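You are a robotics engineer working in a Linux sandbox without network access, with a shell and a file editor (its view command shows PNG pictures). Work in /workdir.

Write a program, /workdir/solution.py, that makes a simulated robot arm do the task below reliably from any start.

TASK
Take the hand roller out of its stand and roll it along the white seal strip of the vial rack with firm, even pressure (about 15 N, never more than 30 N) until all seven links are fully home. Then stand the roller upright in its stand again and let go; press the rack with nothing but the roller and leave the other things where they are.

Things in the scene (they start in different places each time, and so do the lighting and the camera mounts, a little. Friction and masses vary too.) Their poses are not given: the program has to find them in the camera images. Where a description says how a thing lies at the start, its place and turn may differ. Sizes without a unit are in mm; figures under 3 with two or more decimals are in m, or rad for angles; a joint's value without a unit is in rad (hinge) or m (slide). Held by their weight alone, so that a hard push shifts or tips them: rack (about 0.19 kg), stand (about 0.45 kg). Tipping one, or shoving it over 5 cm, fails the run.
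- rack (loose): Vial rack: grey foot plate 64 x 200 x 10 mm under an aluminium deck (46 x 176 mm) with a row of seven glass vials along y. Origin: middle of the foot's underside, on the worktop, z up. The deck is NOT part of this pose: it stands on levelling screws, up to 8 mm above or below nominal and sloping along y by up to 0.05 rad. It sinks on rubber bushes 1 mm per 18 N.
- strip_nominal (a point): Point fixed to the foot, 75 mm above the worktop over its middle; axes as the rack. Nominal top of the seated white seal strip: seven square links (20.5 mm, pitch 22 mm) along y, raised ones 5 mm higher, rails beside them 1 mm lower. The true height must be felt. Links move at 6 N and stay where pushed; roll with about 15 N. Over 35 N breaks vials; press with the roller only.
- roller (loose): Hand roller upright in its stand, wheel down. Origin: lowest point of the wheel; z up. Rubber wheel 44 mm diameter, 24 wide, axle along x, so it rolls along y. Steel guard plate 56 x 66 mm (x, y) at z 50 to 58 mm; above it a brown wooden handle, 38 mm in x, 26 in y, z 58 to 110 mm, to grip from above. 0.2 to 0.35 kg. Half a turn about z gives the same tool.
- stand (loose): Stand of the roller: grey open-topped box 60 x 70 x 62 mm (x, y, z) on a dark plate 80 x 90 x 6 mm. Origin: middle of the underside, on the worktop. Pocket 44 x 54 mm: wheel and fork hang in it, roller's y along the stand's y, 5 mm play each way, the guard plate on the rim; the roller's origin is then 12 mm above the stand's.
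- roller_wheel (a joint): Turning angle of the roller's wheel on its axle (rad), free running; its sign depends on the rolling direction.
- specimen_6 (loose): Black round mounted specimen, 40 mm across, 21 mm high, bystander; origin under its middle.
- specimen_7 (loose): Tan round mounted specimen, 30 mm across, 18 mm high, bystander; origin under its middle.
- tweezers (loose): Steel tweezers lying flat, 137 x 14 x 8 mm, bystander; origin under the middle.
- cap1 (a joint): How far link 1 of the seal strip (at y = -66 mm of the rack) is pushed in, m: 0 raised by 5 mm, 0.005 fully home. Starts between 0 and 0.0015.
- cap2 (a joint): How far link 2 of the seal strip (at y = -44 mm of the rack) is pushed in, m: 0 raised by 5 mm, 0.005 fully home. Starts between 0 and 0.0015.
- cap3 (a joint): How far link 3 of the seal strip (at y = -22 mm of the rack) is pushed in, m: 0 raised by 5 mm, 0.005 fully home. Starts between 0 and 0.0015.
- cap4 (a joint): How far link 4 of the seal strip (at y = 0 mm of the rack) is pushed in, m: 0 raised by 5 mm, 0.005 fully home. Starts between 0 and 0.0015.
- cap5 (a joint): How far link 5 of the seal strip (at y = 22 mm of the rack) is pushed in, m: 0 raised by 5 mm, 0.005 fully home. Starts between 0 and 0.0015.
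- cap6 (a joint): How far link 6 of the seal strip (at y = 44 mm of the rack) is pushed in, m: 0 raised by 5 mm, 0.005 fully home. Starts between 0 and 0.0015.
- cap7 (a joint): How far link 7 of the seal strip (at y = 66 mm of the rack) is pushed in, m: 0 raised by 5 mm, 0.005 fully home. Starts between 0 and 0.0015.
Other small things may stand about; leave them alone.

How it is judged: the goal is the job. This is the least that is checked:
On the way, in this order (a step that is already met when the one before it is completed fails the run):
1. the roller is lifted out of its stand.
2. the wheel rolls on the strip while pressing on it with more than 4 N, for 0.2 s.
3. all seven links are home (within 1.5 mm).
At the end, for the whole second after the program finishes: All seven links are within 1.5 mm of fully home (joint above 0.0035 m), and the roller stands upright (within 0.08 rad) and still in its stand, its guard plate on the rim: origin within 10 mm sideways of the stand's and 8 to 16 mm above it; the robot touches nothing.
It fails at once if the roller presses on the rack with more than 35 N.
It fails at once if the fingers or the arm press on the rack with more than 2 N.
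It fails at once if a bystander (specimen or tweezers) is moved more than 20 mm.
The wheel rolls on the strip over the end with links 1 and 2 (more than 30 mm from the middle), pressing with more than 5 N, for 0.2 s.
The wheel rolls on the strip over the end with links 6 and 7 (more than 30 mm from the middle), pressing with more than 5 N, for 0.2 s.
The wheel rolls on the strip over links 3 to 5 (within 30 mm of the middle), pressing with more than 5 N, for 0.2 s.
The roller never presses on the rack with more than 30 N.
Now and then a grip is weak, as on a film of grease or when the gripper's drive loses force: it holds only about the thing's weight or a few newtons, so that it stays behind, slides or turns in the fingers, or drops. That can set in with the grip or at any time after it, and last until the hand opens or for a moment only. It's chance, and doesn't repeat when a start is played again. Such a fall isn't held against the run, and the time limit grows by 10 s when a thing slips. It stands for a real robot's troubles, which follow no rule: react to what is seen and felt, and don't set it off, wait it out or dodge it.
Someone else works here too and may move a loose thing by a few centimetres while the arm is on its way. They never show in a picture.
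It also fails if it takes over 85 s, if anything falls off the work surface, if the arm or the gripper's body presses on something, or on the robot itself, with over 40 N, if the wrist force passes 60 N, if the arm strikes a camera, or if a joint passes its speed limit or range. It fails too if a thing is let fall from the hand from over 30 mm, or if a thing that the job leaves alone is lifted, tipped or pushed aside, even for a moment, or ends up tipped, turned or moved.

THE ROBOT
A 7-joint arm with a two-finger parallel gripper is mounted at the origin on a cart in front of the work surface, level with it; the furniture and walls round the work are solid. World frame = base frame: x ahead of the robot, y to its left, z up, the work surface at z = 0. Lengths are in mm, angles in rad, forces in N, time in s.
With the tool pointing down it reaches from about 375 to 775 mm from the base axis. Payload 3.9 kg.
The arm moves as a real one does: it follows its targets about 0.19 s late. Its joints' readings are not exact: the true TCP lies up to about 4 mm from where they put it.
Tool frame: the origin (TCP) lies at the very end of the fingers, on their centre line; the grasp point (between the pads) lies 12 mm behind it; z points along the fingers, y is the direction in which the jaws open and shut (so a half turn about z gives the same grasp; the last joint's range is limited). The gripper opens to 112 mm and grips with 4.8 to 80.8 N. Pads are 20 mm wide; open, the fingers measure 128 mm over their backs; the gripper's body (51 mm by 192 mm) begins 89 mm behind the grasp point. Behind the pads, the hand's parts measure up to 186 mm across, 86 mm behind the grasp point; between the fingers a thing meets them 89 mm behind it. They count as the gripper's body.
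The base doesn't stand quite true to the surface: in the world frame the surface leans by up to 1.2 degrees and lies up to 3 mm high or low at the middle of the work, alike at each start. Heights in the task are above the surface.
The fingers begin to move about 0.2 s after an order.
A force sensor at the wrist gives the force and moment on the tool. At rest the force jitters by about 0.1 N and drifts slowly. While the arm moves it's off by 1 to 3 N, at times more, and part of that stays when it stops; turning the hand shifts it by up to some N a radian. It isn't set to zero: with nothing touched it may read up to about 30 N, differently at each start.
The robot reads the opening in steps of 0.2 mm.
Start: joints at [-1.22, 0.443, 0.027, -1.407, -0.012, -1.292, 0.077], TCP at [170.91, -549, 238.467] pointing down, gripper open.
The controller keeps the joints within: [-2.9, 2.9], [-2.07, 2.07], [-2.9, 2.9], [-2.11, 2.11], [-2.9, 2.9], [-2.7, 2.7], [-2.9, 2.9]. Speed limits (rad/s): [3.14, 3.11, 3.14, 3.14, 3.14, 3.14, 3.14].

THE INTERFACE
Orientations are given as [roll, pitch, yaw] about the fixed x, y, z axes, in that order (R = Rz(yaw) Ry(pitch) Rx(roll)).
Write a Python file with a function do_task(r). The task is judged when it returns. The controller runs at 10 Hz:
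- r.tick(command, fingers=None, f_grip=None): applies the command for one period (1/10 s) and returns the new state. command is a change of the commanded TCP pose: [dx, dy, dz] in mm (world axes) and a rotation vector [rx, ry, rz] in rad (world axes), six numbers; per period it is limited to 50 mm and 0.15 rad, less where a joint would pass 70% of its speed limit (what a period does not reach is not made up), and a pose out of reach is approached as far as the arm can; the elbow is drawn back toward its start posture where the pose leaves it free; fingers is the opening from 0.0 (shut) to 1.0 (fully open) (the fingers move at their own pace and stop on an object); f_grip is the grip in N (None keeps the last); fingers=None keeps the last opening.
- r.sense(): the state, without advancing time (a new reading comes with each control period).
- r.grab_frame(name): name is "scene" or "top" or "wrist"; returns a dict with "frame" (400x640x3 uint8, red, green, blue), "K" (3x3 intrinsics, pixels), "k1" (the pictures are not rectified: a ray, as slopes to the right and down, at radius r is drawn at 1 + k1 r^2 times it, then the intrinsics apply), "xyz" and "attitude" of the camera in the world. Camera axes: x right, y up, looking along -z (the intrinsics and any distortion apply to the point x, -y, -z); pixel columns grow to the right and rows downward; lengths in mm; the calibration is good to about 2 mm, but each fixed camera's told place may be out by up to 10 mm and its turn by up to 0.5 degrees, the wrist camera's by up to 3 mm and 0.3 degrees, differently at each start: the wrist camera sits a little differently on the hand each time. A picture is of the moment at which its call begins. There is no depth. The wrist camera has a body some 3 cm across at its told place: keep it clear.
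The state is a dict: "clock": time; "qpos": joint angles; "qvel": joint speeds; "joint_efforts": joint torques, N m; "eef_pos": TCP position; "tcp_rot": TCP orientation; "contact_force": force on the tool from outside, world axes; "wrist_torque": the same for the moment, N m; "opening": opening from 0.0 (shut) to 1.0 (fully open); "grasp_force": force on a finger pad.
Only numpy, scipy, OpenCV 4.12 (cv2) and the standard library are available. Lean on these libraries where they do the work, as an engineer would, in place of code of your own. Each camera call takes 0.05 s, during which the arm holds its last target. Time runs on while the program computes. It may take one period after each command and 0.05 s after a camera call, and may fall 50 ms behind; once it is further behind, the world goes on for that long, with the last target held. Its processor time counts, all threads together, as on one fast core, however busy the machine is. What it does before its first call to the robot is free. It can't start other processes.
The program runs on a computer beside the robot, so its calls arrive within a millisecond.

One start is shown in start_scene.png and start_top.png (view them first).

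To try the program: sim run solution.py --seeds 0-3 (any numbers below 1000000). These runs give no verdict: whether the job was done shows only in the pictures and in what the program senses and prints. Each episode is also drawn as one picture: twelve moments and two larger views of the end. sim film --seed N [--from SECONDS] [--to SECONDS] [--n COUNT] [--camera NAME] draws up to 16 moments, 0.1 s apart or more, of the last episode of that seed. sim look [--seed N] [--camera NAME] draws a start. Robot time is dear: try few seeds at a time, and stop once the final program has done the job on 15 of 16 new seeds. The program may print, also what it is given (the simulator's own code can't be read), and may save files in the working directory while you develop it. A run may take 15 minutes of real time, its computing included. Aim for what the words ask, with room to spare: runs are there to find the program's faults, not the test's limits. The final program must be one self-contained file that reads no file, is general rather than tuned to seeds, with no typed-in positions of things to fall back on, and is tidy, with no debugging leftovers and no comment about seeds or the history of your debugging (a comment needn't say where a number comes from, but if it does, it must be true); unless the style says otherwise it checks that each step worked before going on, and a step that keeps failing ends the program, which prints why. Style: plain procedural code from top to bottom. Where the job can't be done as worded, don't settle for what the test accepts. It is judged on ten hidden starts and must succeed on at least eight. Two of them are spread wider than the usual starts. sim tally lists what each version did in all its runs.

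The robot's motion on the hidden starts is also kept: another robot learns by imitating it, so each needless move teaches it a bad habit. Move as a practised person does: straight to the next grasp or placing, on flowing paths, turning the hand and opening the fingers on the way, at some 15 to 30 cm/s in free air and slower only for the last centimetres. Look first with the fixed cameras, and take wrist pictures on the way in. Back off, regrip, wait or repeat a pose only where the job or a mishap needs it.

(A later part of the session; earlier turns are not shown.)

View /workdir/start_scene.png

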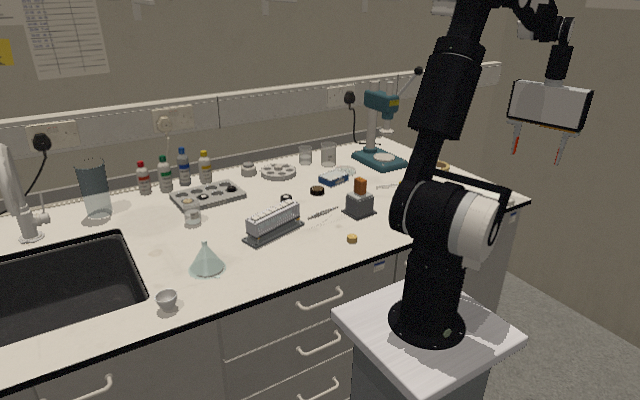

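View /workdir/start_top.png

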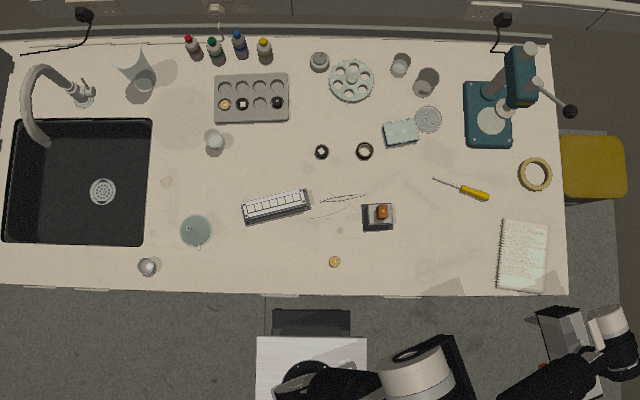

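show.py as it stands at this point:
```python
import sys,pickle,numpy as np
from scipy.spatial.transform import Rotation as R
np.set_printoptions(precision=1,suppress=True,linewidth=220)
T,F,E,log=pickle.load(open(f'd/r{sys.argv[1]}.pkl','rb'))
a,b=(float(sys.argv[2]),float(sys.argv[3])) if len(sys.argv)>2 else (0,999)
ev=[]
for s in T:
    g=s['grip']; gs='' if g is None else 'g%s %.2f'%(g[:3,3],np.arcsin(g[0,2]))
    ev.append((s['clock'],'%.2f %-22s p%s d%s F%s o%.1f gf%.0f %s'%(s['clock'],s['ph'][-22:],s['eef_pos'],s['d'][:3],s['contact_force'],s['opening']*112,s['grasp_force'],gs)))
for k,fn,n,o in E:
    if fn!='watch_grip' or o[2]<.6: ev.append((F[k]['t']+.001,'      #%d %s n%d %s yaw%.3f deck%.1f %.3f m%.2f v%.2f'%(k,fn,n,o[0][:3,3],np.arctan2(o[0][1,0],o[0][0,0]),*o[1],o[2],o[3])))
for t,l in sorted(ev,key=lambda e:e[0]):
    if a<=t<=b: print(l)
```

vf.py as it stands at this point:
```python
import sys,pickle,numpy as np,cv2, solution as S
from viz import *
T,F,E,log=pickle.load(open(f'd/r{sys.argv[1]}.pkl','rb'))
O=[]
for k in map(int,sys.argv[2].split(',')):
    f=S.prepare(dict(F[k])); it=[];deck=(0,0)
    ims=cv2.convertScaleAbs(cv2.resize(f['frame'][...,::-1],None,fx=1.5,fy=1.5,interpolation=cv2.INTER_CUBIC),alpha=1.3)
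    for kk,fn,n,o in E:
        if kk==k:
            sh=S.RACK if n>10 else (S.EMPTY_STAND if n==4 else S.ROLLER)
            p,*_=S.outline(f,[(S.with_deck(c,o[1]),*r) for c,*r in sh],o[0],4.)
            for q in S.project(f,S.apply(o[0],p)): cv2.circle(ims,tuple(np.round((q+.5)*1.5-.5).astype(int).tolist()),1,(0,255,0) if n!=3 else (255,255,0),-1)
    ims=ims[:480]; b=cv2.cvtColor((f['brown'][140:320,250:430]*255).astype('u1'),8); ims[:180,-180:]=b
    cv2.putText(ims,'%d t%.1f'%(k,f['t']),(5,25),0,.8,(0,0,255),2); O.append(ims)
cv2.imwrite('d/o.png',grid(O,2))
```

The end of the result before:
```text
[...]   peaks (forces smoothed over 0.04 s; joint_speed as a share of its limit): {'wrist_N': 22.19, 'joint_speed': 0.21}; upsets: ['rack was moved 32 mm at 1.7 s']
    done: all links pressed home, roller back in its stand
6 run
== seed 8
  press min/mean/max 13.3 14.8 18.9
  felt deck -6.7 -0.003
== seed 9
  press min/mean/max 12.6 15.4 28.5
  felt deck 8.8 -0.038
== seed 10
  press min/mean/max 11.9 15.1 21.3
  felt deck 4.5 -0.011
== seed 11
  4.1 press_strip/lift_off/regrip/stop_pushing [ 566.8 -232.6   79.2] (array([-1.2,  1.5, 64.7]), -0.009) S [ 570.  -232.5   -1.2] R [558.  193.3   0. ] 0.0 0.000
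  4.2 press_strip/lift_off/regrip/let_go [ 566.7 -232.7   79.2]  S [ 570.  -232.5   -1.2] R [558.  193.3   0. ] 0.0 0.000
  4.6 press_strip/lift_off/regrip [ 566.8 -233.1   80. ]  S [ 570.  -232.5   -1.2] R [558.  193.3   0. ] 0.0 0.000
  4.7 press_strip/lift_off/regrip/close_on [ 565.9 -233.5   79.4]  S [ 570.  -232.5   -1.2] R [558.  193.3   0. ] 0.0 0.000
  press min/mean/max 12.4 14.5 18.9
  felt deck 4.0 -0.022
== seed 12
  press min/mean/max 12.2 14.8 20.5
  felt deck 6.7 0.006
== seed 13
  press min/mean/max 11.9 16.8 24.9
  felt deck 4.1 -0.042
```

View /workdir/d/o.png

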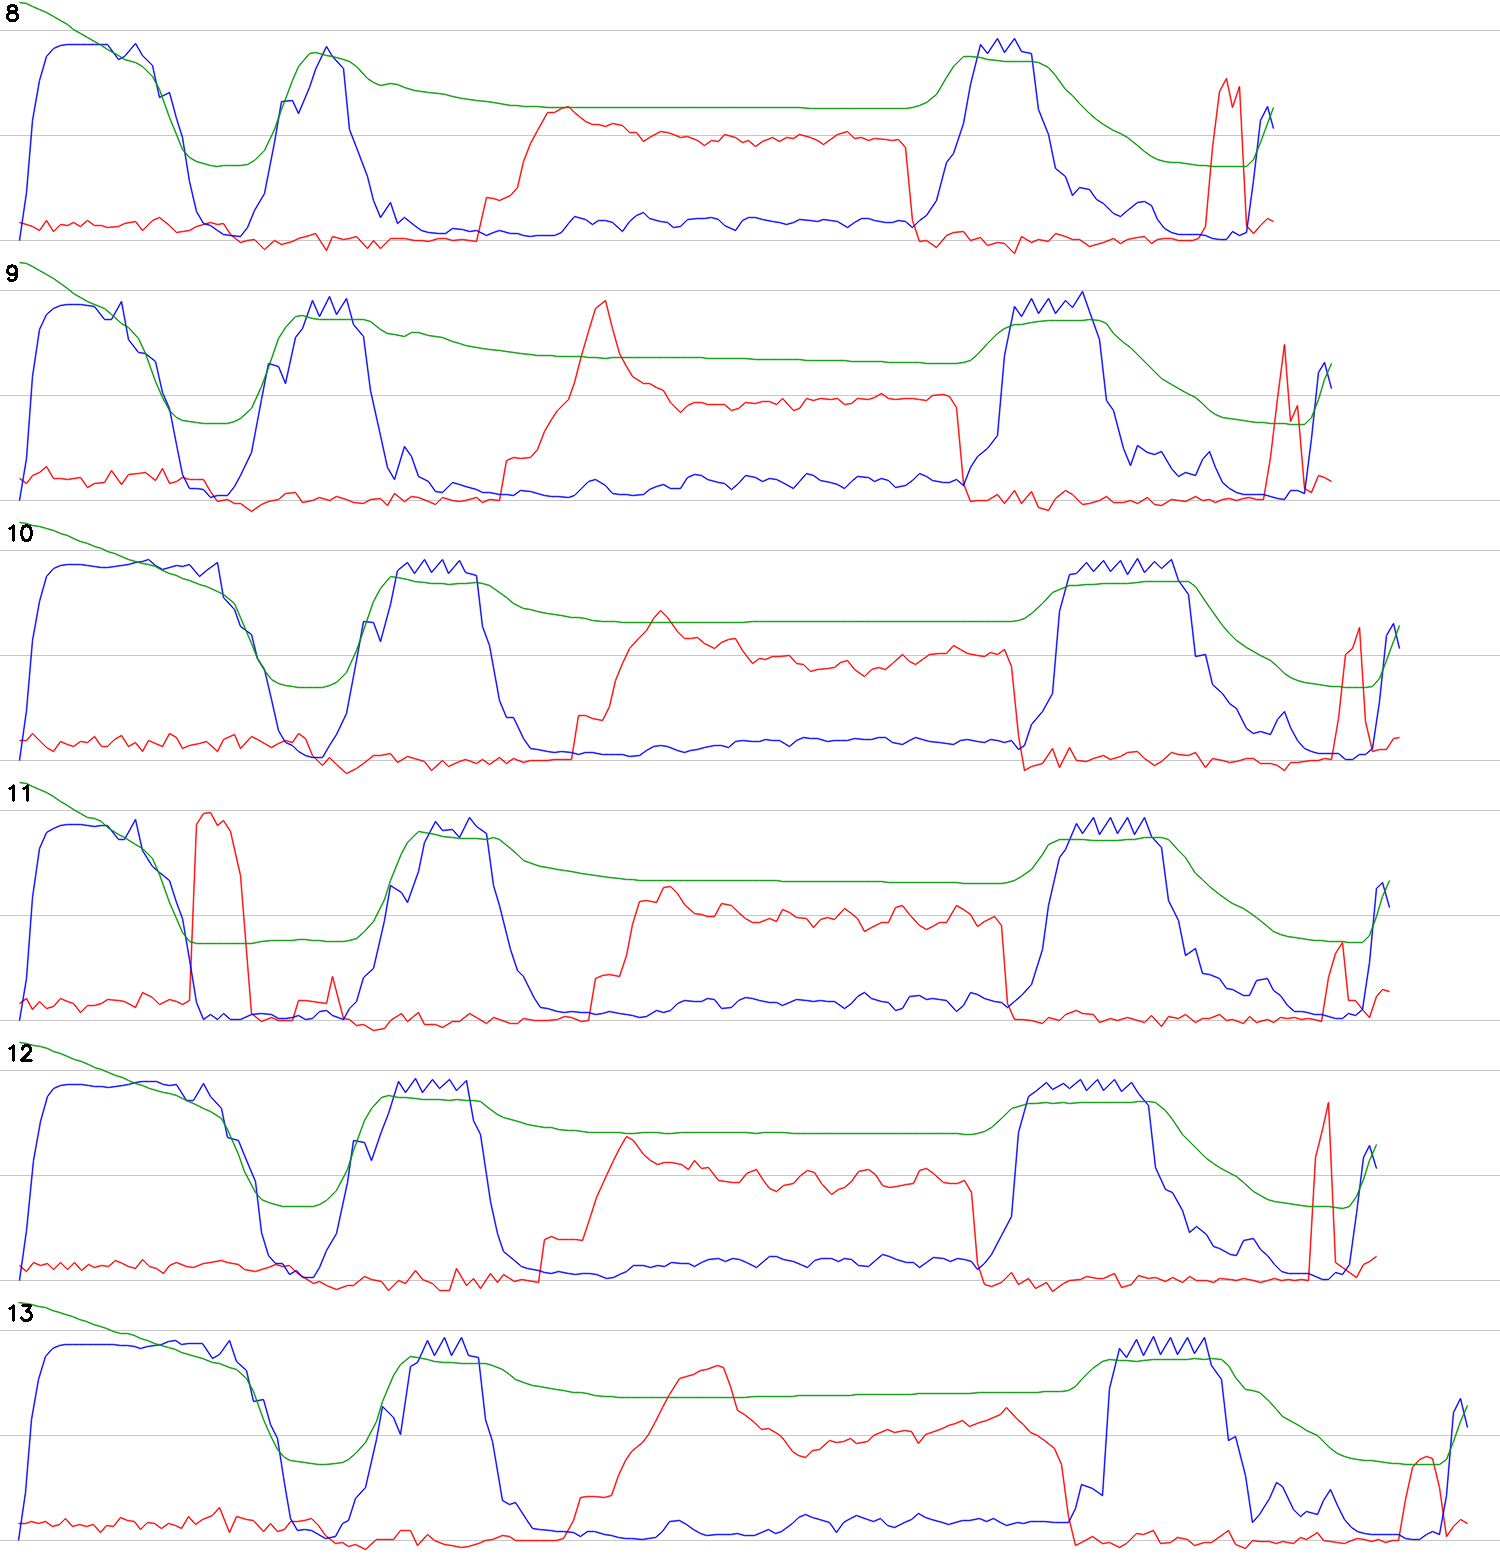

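```bash
cd /workdir; cat > t7.py <<'E'
import pickle,numpy as np,sys
np.set_printoptions(precision=2,suppress=True,linewidth=220)
for k in sys.argv[1:]:
    T,F,E,log=pickle.load(open(f'd/r{k}.pkl','rb')); print(k)
    i0=[i for i,s in enumerate(T) if s['ph'].endswith('roll')][0]; z=np.median([s['contact_force'][2] for s in T[i0-7:i0-2]])
    for i in range(i0-2,i0+30):
        s=T[i]; c=s['cmd'][:3,3]+s['d'][:3]; R=np.linalg.inv(s['rack'])
        print('%.2f F%.1f y%.1f z%.2f lead %.2f dz%.2f step%.1f lag%.1f'%(s['clock'],s['contact_force'][2]-z,(R@np.r_[s['eef_pos'],1])[1],s['eef_pos'][2],s['eef_pos'][2]-c[2],s['d'][2],np.hypot(*s['d'][:2]),np.hypot(*(s['eef_pos']-c)[:2])),(s['qpos']-T[i-1]['qpos'])[[0,1,3,5]]*1000,s['joint_efforts'][[1,3]])
E
python3 t7.py 9 13;  python3 show.py 11 0.5 3.6 | grep '#'; python3 vf.py 11 3,4,5,6
```

View /workdir/d/o.png

```text
9
7.33 F-0.1 y-70.2 z149.13 lead 3.02 dz-1.65 step0.0 lag0.5 [5.97 2.29 0.   3.77] [-18.84   8.23]
7.43 F5.7 y-70.9 z148.43 lead 3.42 dz-1.10 step0.8 lag1.4 [3.41 1.37 0.09 2.24] [-16.7    6.25]
7.53 F6.1 y-70.9 z147.81 lead 3.46 dz-0.65 step0.4 lag1.9 [ 4.03  0.96 -0.32  3.03] [-15.57   4.5 ]
7.63 F6.0 y-70.4 z146.57 lead 2.81 dz-0.59 step0.6 lag1.8 [ 4.35  1.23 -1.75  3.08] [-15.83   4.85]
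7.78 F6.1 y-69.4 z145.16 lead 2.05 dz-0.65 step0.9 lag1.7 [ 6.26  1.73 -1.44  3.3 ] [-16.17   4.34]
7.88 F7.3 y-68.8 z144.52 lead 2.02 dz-0.61 step0.6 lag1.6 [ 3.71  0.76 -0.73  1.65] [-15.61   3.97]
7.98 F9.9 y-68.2 z144.21 lead 2.17 dz-0.45 step0.6 lag1.7 [ 4.22  0.42 -0.37  1.31] [-13.84   3.07]
8.08 F11.5 y-67.8 z144.01 lead 2.11 dz-0.15 step1.0 lag2.3 [ 4.31  0.37 -0.15  1.38] [-13.16   2.56]
8.18 F12.8 y-67.3 z143.92 lead 2.11 dz-0.10 step1.4 lag3.1 [ 4.38  0.13 -0.27  1.17] [-12.67   2.07]
8.33 F14.4 y-66.7 z143.83 lead 2.15 dz-0.13 step2.7 lag5.2 [ 6.33 -0.02 -0.73  1.86] [-14.61   1.15]
8.43 F16.8 y-66.1 z143.61 lead 1.97 dz-0.03 step2.2 lag6.9 [ 4.43 -0.01 -0.99  1.59] [-18.39  -0.02]
8.53 F20.6 y-64.5 z143.21 lead 1.46 dz0.11 step2.6 lag7.9 [ 5.66 -0.05 -1.49  1.4 ] [-22.68  -1.07]
8.63 F24.2 y-61.9 z142.67 lead 0.46 dz0.46 step1.9 lag7.2 [ 6.52 -0.04 -1.71  0.87] [-27.75  -1.86]
8.73 F27.5 y-59.1 z142.21 lead -0.79 dz0.79 step1.2 lag5.6 [ 6.57 -0.05 -1.49  0.12] [-32.51  -2.35]
8.88 F28.5 y-56.0 z141.85 lead -2.24 dz1.09 step0.9 lag3.6 [ 7.66 -0.01 -1.15 -0.09] [-37.58  -2.01]
8.98 F24.5 y-55.1 z142.09 lead -3.06 dz1.06 step0.6 lag3.4 [ 3.51 -0.53 -0.3   0.01] [-36.89  -0.95]
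9.08 F20.9 y-54.4 z142.45 lead -3.10 dz0.40 step0.6 lag3.3 [ 3.34 -0.65 -0.14 -0.04] [-39.01   0.38]
9.18 F19.1 y-53.6 z142.63 lead -3.01 dz0.10 step0.6 lag3.2 [ 3.34 -0.29 -0.04  0.01] [-40.43   1.24]
9.28 F17.6 y-52.9 z142.70 lead -2.97 dz0.03 step1.0 lag3.5 [ 3.29 -0.05 -0.04  0.05] [-41.29   1.38]
9.43 F16.7 y-51.7 z142.74 lead -2.89 dz-0.04 step2.2 lag4.4 [ 4.89 -0.12 -0.28 -0.01] [-42.29   1.4 ]
9.53 F16.7 y-50.3 z142.66 lead -2.93 dz-0.04 step1.8 lag4.7 [ 3.7  -0.54 -1.24  0.  ] [-42.06   1.26]
9.63 F16.1 y-48.4 z142.70 lead -2.91 dz0.01 step2.2 lag5.0 [ 4.66 -0.94 -1.58  0.06] [-42.17   1.13]
9.73 F15.6 y-46.2 z142.66 lead -2.89 dz-0.05 step2.6 lag5.4 [ 5.26 -1.04 -1.94  0.12] [-42.57   0.82]
9.83 F13.9 y-44.7 z142.86 lead -2.62 dz-0.07 step2.7 lag6.5 [ 5.49 -1.33 -1.96  0.83] [-42.65  -0.23]
9.98 F12.6 y-42.2 z142.80 lead -2.44 dz-0.24 step4.1 lag8.0 [ 7.87 -1.95 -3.84  2.44] [-43.35   0.02]
10.08 F13.5 y-39.0 z142.53 lead -2.47 dz-0.25 step2.7 lag7.5 [ 5.86 -1.52 -3.3   0.85] [-43.04   0.33]
10.18 F14.0 y-35.3 z142.28 lead -2.63 dz-0.09 step2.7 lag6.5 [ 6.86 -1.78 -3.65  1.12] [-42.46   0.68]
10.28 F13.9 y-31.8 z142.01 lead -2.81 dz-0.09 step2.7 lag5.7 [ 6.78 -1.64 -3.5   1.22] [-42.69   0.96]
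10.38 F13.7 y-28.9 z141.92 lead -2.77 dz-0.13 step2.7 lag5.6 [ 6.51 -1.61 -3.07  1.54] [-42.44   0.86]
10.53 F13.6 y-25.1 z141.74 lead -2.75 dz-0.20 step4.1 lag5.8 [ 8.67 -2.13 -4.22  2.18] [-42.68   0.76]
10.63 F13.7 y-22.8 z141.65 lead -2.68 dz-0.15 step2.7 lag6.2 [ 5.69 -1.49 -2.88  1.82] [-42.5    0.43]
10.73 F12.9 y-21.2 z141.72 lead -2.47 dz-0.14 step2.7 lag7.3 [ 5.82 -1.74 -3.04  2.57] [-42.25   0.19]
13
8.42 F2.8 y72.6 z147.66 lead 2.91 dz-1.65 step0.0 lag0.4 [ 1.11  1.87 -1.51  3.37] [-19.93   6.12]
8.52 F6.1 y72.7 z147.14 lead 3.49 dz-1.10 step0.0 lag0.5 [ 0.59  0.57 -0.6   1.81] [-16.93   5.06]
8.62 F6.2 y72.6 z146.00 lead 2.93 dz-0.58 step0.4 lag0.4 [ 0.44  1.16 -1.47  2.78] [-17.37   5.27]
8.72 F6.3 y72.6 z144.82 lead 2.31 dz-0.56 step0.6 lag0.7 [ 0.27  1.31 -1.28  2.55] [-17.93   5.2 ]
8.87 F6.1 y72.2 z143.65 lead 1.68 dz-0.54 step0.9 lag1.1 [-0.01  1.27 -1.39  2.53] [-17.95   5.01]
8.97 F6.5 y71.9 z143.14 lead 1.77 dz-0.59 step0.6 lag1.4 [-0.02  0.49 -0.72  1.23] [-17.66   4.84]
9.07 F9.3 y71.6 z142.89 lead 2.03 dz-0.52 step0.6 lag1.7 [-0.01  0.19 -0.5   1.06] [-16.     3.98]
9.17 F11.4 y71.4 z142.67 lead 1.92 dz-0.11 step0.8 lag2.4 [ 0.01  0.16 -0.41  0.9 ] [-14.97   3.46]
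9.27 F12.7 y71.3 z142.57 lead 1.80 dz0.03 step1.2 lag3.5 [ 0.02  0.02 -0.28  0.74] [-14.58   3.1 ]
9.42 F14.0 y71.1 z142.45 lead 1.62 dz0.06 step2.4 lag5.7 [ 0.03  0.   -0.36  0.71] [-15.35   2.56]
9.52 F15.1 y71.0 z142.36 lead 1.42 dz0.10 step2.0 lag7.6 [ 0.   -0.   -0.29  0.44] [-16.79   2.13]
9.62 F17.0 y70.7 z142.29 lead 1.21 dz0.15 step2.4 lag9.7 [-0.59 -0.06 -0.26  0.53] [-18.45   1.48]
9.72 F19.0 y69.5 z142.20 lead 0.83 dz0.28 step2.7 lag11.2 [-2.25 -0.   -0.23  0.2 ] [-20.56   0.91]
9.82 F20.8 y66.8 z142.13 lead 0.41 dz0.36 step2.0 lag10.6 [-3.33 -0.01 -0.4  -0.04] [-22.99   0.59]
9.97 F23.1 y62.7 z142.08 lead -0.15 dz0.51 step2.0 lag8.4 [-4.85 -0.04 -0.58 -0.1 ] [-25.89   0.56]
10.07 F23.5 y60.6 z142.09 lead -0.84 dz0.70 step0.6 lag6.9 [-2.63 -0.02 -0.19 -0.09] [-28.33   0.84]
10.17 F23.7 y59.0 z142.14 lead -1.39 dz0.61 step0.6 lag6.1 [-1.91  0.01  0.05  0.08] [-30.85   1.33]
10.27 F24.2 y58.2 z142.16 lead -2.00 dz0.62 step0.6 lag5.8 [-1.17 -0.02 -0.05 -0.05] [-33.18   2.19]
10.37 F24.5 y57.5 z142.16 lead -2.69 dz0.69 step0.6 lag5.7 [-0.85  0.04  0.02 -0.01] [-35.62   3.16]
10.52 F24.9 y56.4 z142.24 lead -3.32 dz0.71 step0.9 lag5.5 [-1.18 -0.05  0.03 -0.86] [-38.55   4.43]
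10.62 F24.7 y55.7 z142.27 lead -4.04 dz0.75 step0.6 lag5.4 [-0.81  0.02  0.06 -0.52] [-41.04   5.34]
10.72 F22.0 y54.9 z142.48 lead -4.51 dz0.68 step0.6 lag5.2 [-0.92 -0.38 -0.07 -0.67] [-40.     6.44]
10.82 F18.6 y54.1 z142.84 lead -4.46 dz0.31 step0.6 lag5.0 [-0.97 -0.6  -0.02 -0.69] [-41.63   7.45]
10.92 F17.9 y53.5 z142.98 lead -4.31 dz-0.01 step1.0 lag5.4 [-0.92 -0.26 -0.03 -0.48] [-42.52   7.94]
11.07 F16.8 y52.5 z143.09 lead -4.39 dz0.20 step2.1 lag6.5 [-1.57 -0.18  0.02 -0.3 ] [-43.11   7.8 ]
11.17 F15.8 y51.4 z143.21 lead -4.38 dz0.10 step1.8 lag7.2 [-1.66 -0.22 -0.06 -0.24] [-43.49   7.33]
11.27 F16.0 y49.9 z143.39 lead -4.30 dz0.10 step2.2 lag7.9 [-2.34 -0.27  0.01 -0.35] [-43.99   6.7 ]
11.37 F15.4 y49.0 z143.49 lead -4.40 dz0.21 step2.6 lag9.6 [-2.56 -0.32  0.   -0.05] [-44.04   5.91]
11.47 F14.8 y47.8 z143.65 lead -4.38 dz0.14 step2.7 lag11.1 [-2.89 -0.41 -0.03 -0.04] [-44.51   5.1 ]
11.62 F12.7 y44.3 z143.94 lead -4.28 dz0.19 step4.1 lag11.7 [-5.21 -0.44 -0.05 -0.81] [-45.57   3.94]
11.72 F12.1 y41.1 z144.18 lead -3.99 dz-0.06 step2.7 lag11.2 [-4.22 -0.3  -0.03 -0.4 ] [-46.11   2.88]
11.82 F11.9 y37.5 z144.25 lead -3.91 dz-0.00 step2.7 lag10.3 [-4.89 -0.26 -0.46 -0.11] [-46.37   3.32]
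      #1 locate n4 [ 563.4 -232.6    0.3] yaw-0.042 deck0.0 0.000 m0.24 v1.00
      #1 locate n4 [ 570.4 -226.6    0.3] yaw-0.196 deck0.0 0.000 m0.62 v1.00
      #1 fit_roller n2 [ 569.4 -226.5   11.2] yaw-0.206 deck0.0 0.000 m0.27 v1.00
      #1 fit_roller n3 [ 569.2 -225.8   11.2] yaw-0.206 deck0.0 0.000 m0.33 v1.00
      #2 locate n4 [ 571.9 -228.9   -0.7] yaw-0.207 deck0.0 0.000 m0.65 v1.00
      #2 locate n4 [ 571.9 -229.3   -1.1] yaw-0.212 deck0.0 0.000 m0.66 v1.00
      #2 fit_roller n2 [ 569.6 -229.5   10. ] yaw-0.208 deck0.0 0.000 m0.43 v1.00
      #2 fit_roller n3 [ 569.2 -229.6    9.8] yaw-0.206 deck0.0 0.000 m0.38 v1.00
      #3 locate n4 [ 571.  -231.4   -2.1] yaw-0.211 deck0.0 0.000 m0.60 v1.00
      #3 fit_roller n2 [ 568.5 -230.7    8.9] yaw-0.208 deck0.0 0.000 m0.53 v1.00
      #3 fit_roller n3 [ 568.1 -231.1    8.9] yaw-0.207 deck0.0 0.000 m0.47 v1.00
      #4 locate n4 [ 570.  -232.5   -1.2] yaw-0.209 deck0.0 0.000 m0.84 v0.99
      #4 fit_roller n2 [ 566.9 -232.2    9.3] yaw-0.205 deck0.0 0.000 m0.74 v1.00
      #4 fit_roller n3 [ 566.8 -232.1    9.2] yaw-0.203 deck0.0 0.000 m0.72 v0.98
      #5 fit_roller n2 [ 565.8 -234.5   12.6] yaw-0.204 deck0.0 0.000 m0.97 v0.84
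      #5 fit_roller n3 [ 566.2 -234.6   13.6] yaw-0.204 deck0.0 0.000 m0.80 v0.85
      #6 fit_roller n2 [ 565.8 -234.6   13.2] yaw-0.204 deck0.0 0.000 m1.00 v0.80
      #6 fit_roller n3 [ 566.1 -234.7   13.8] yaw-0.204 deck0.0 0.000 m0.81 v0.85
```

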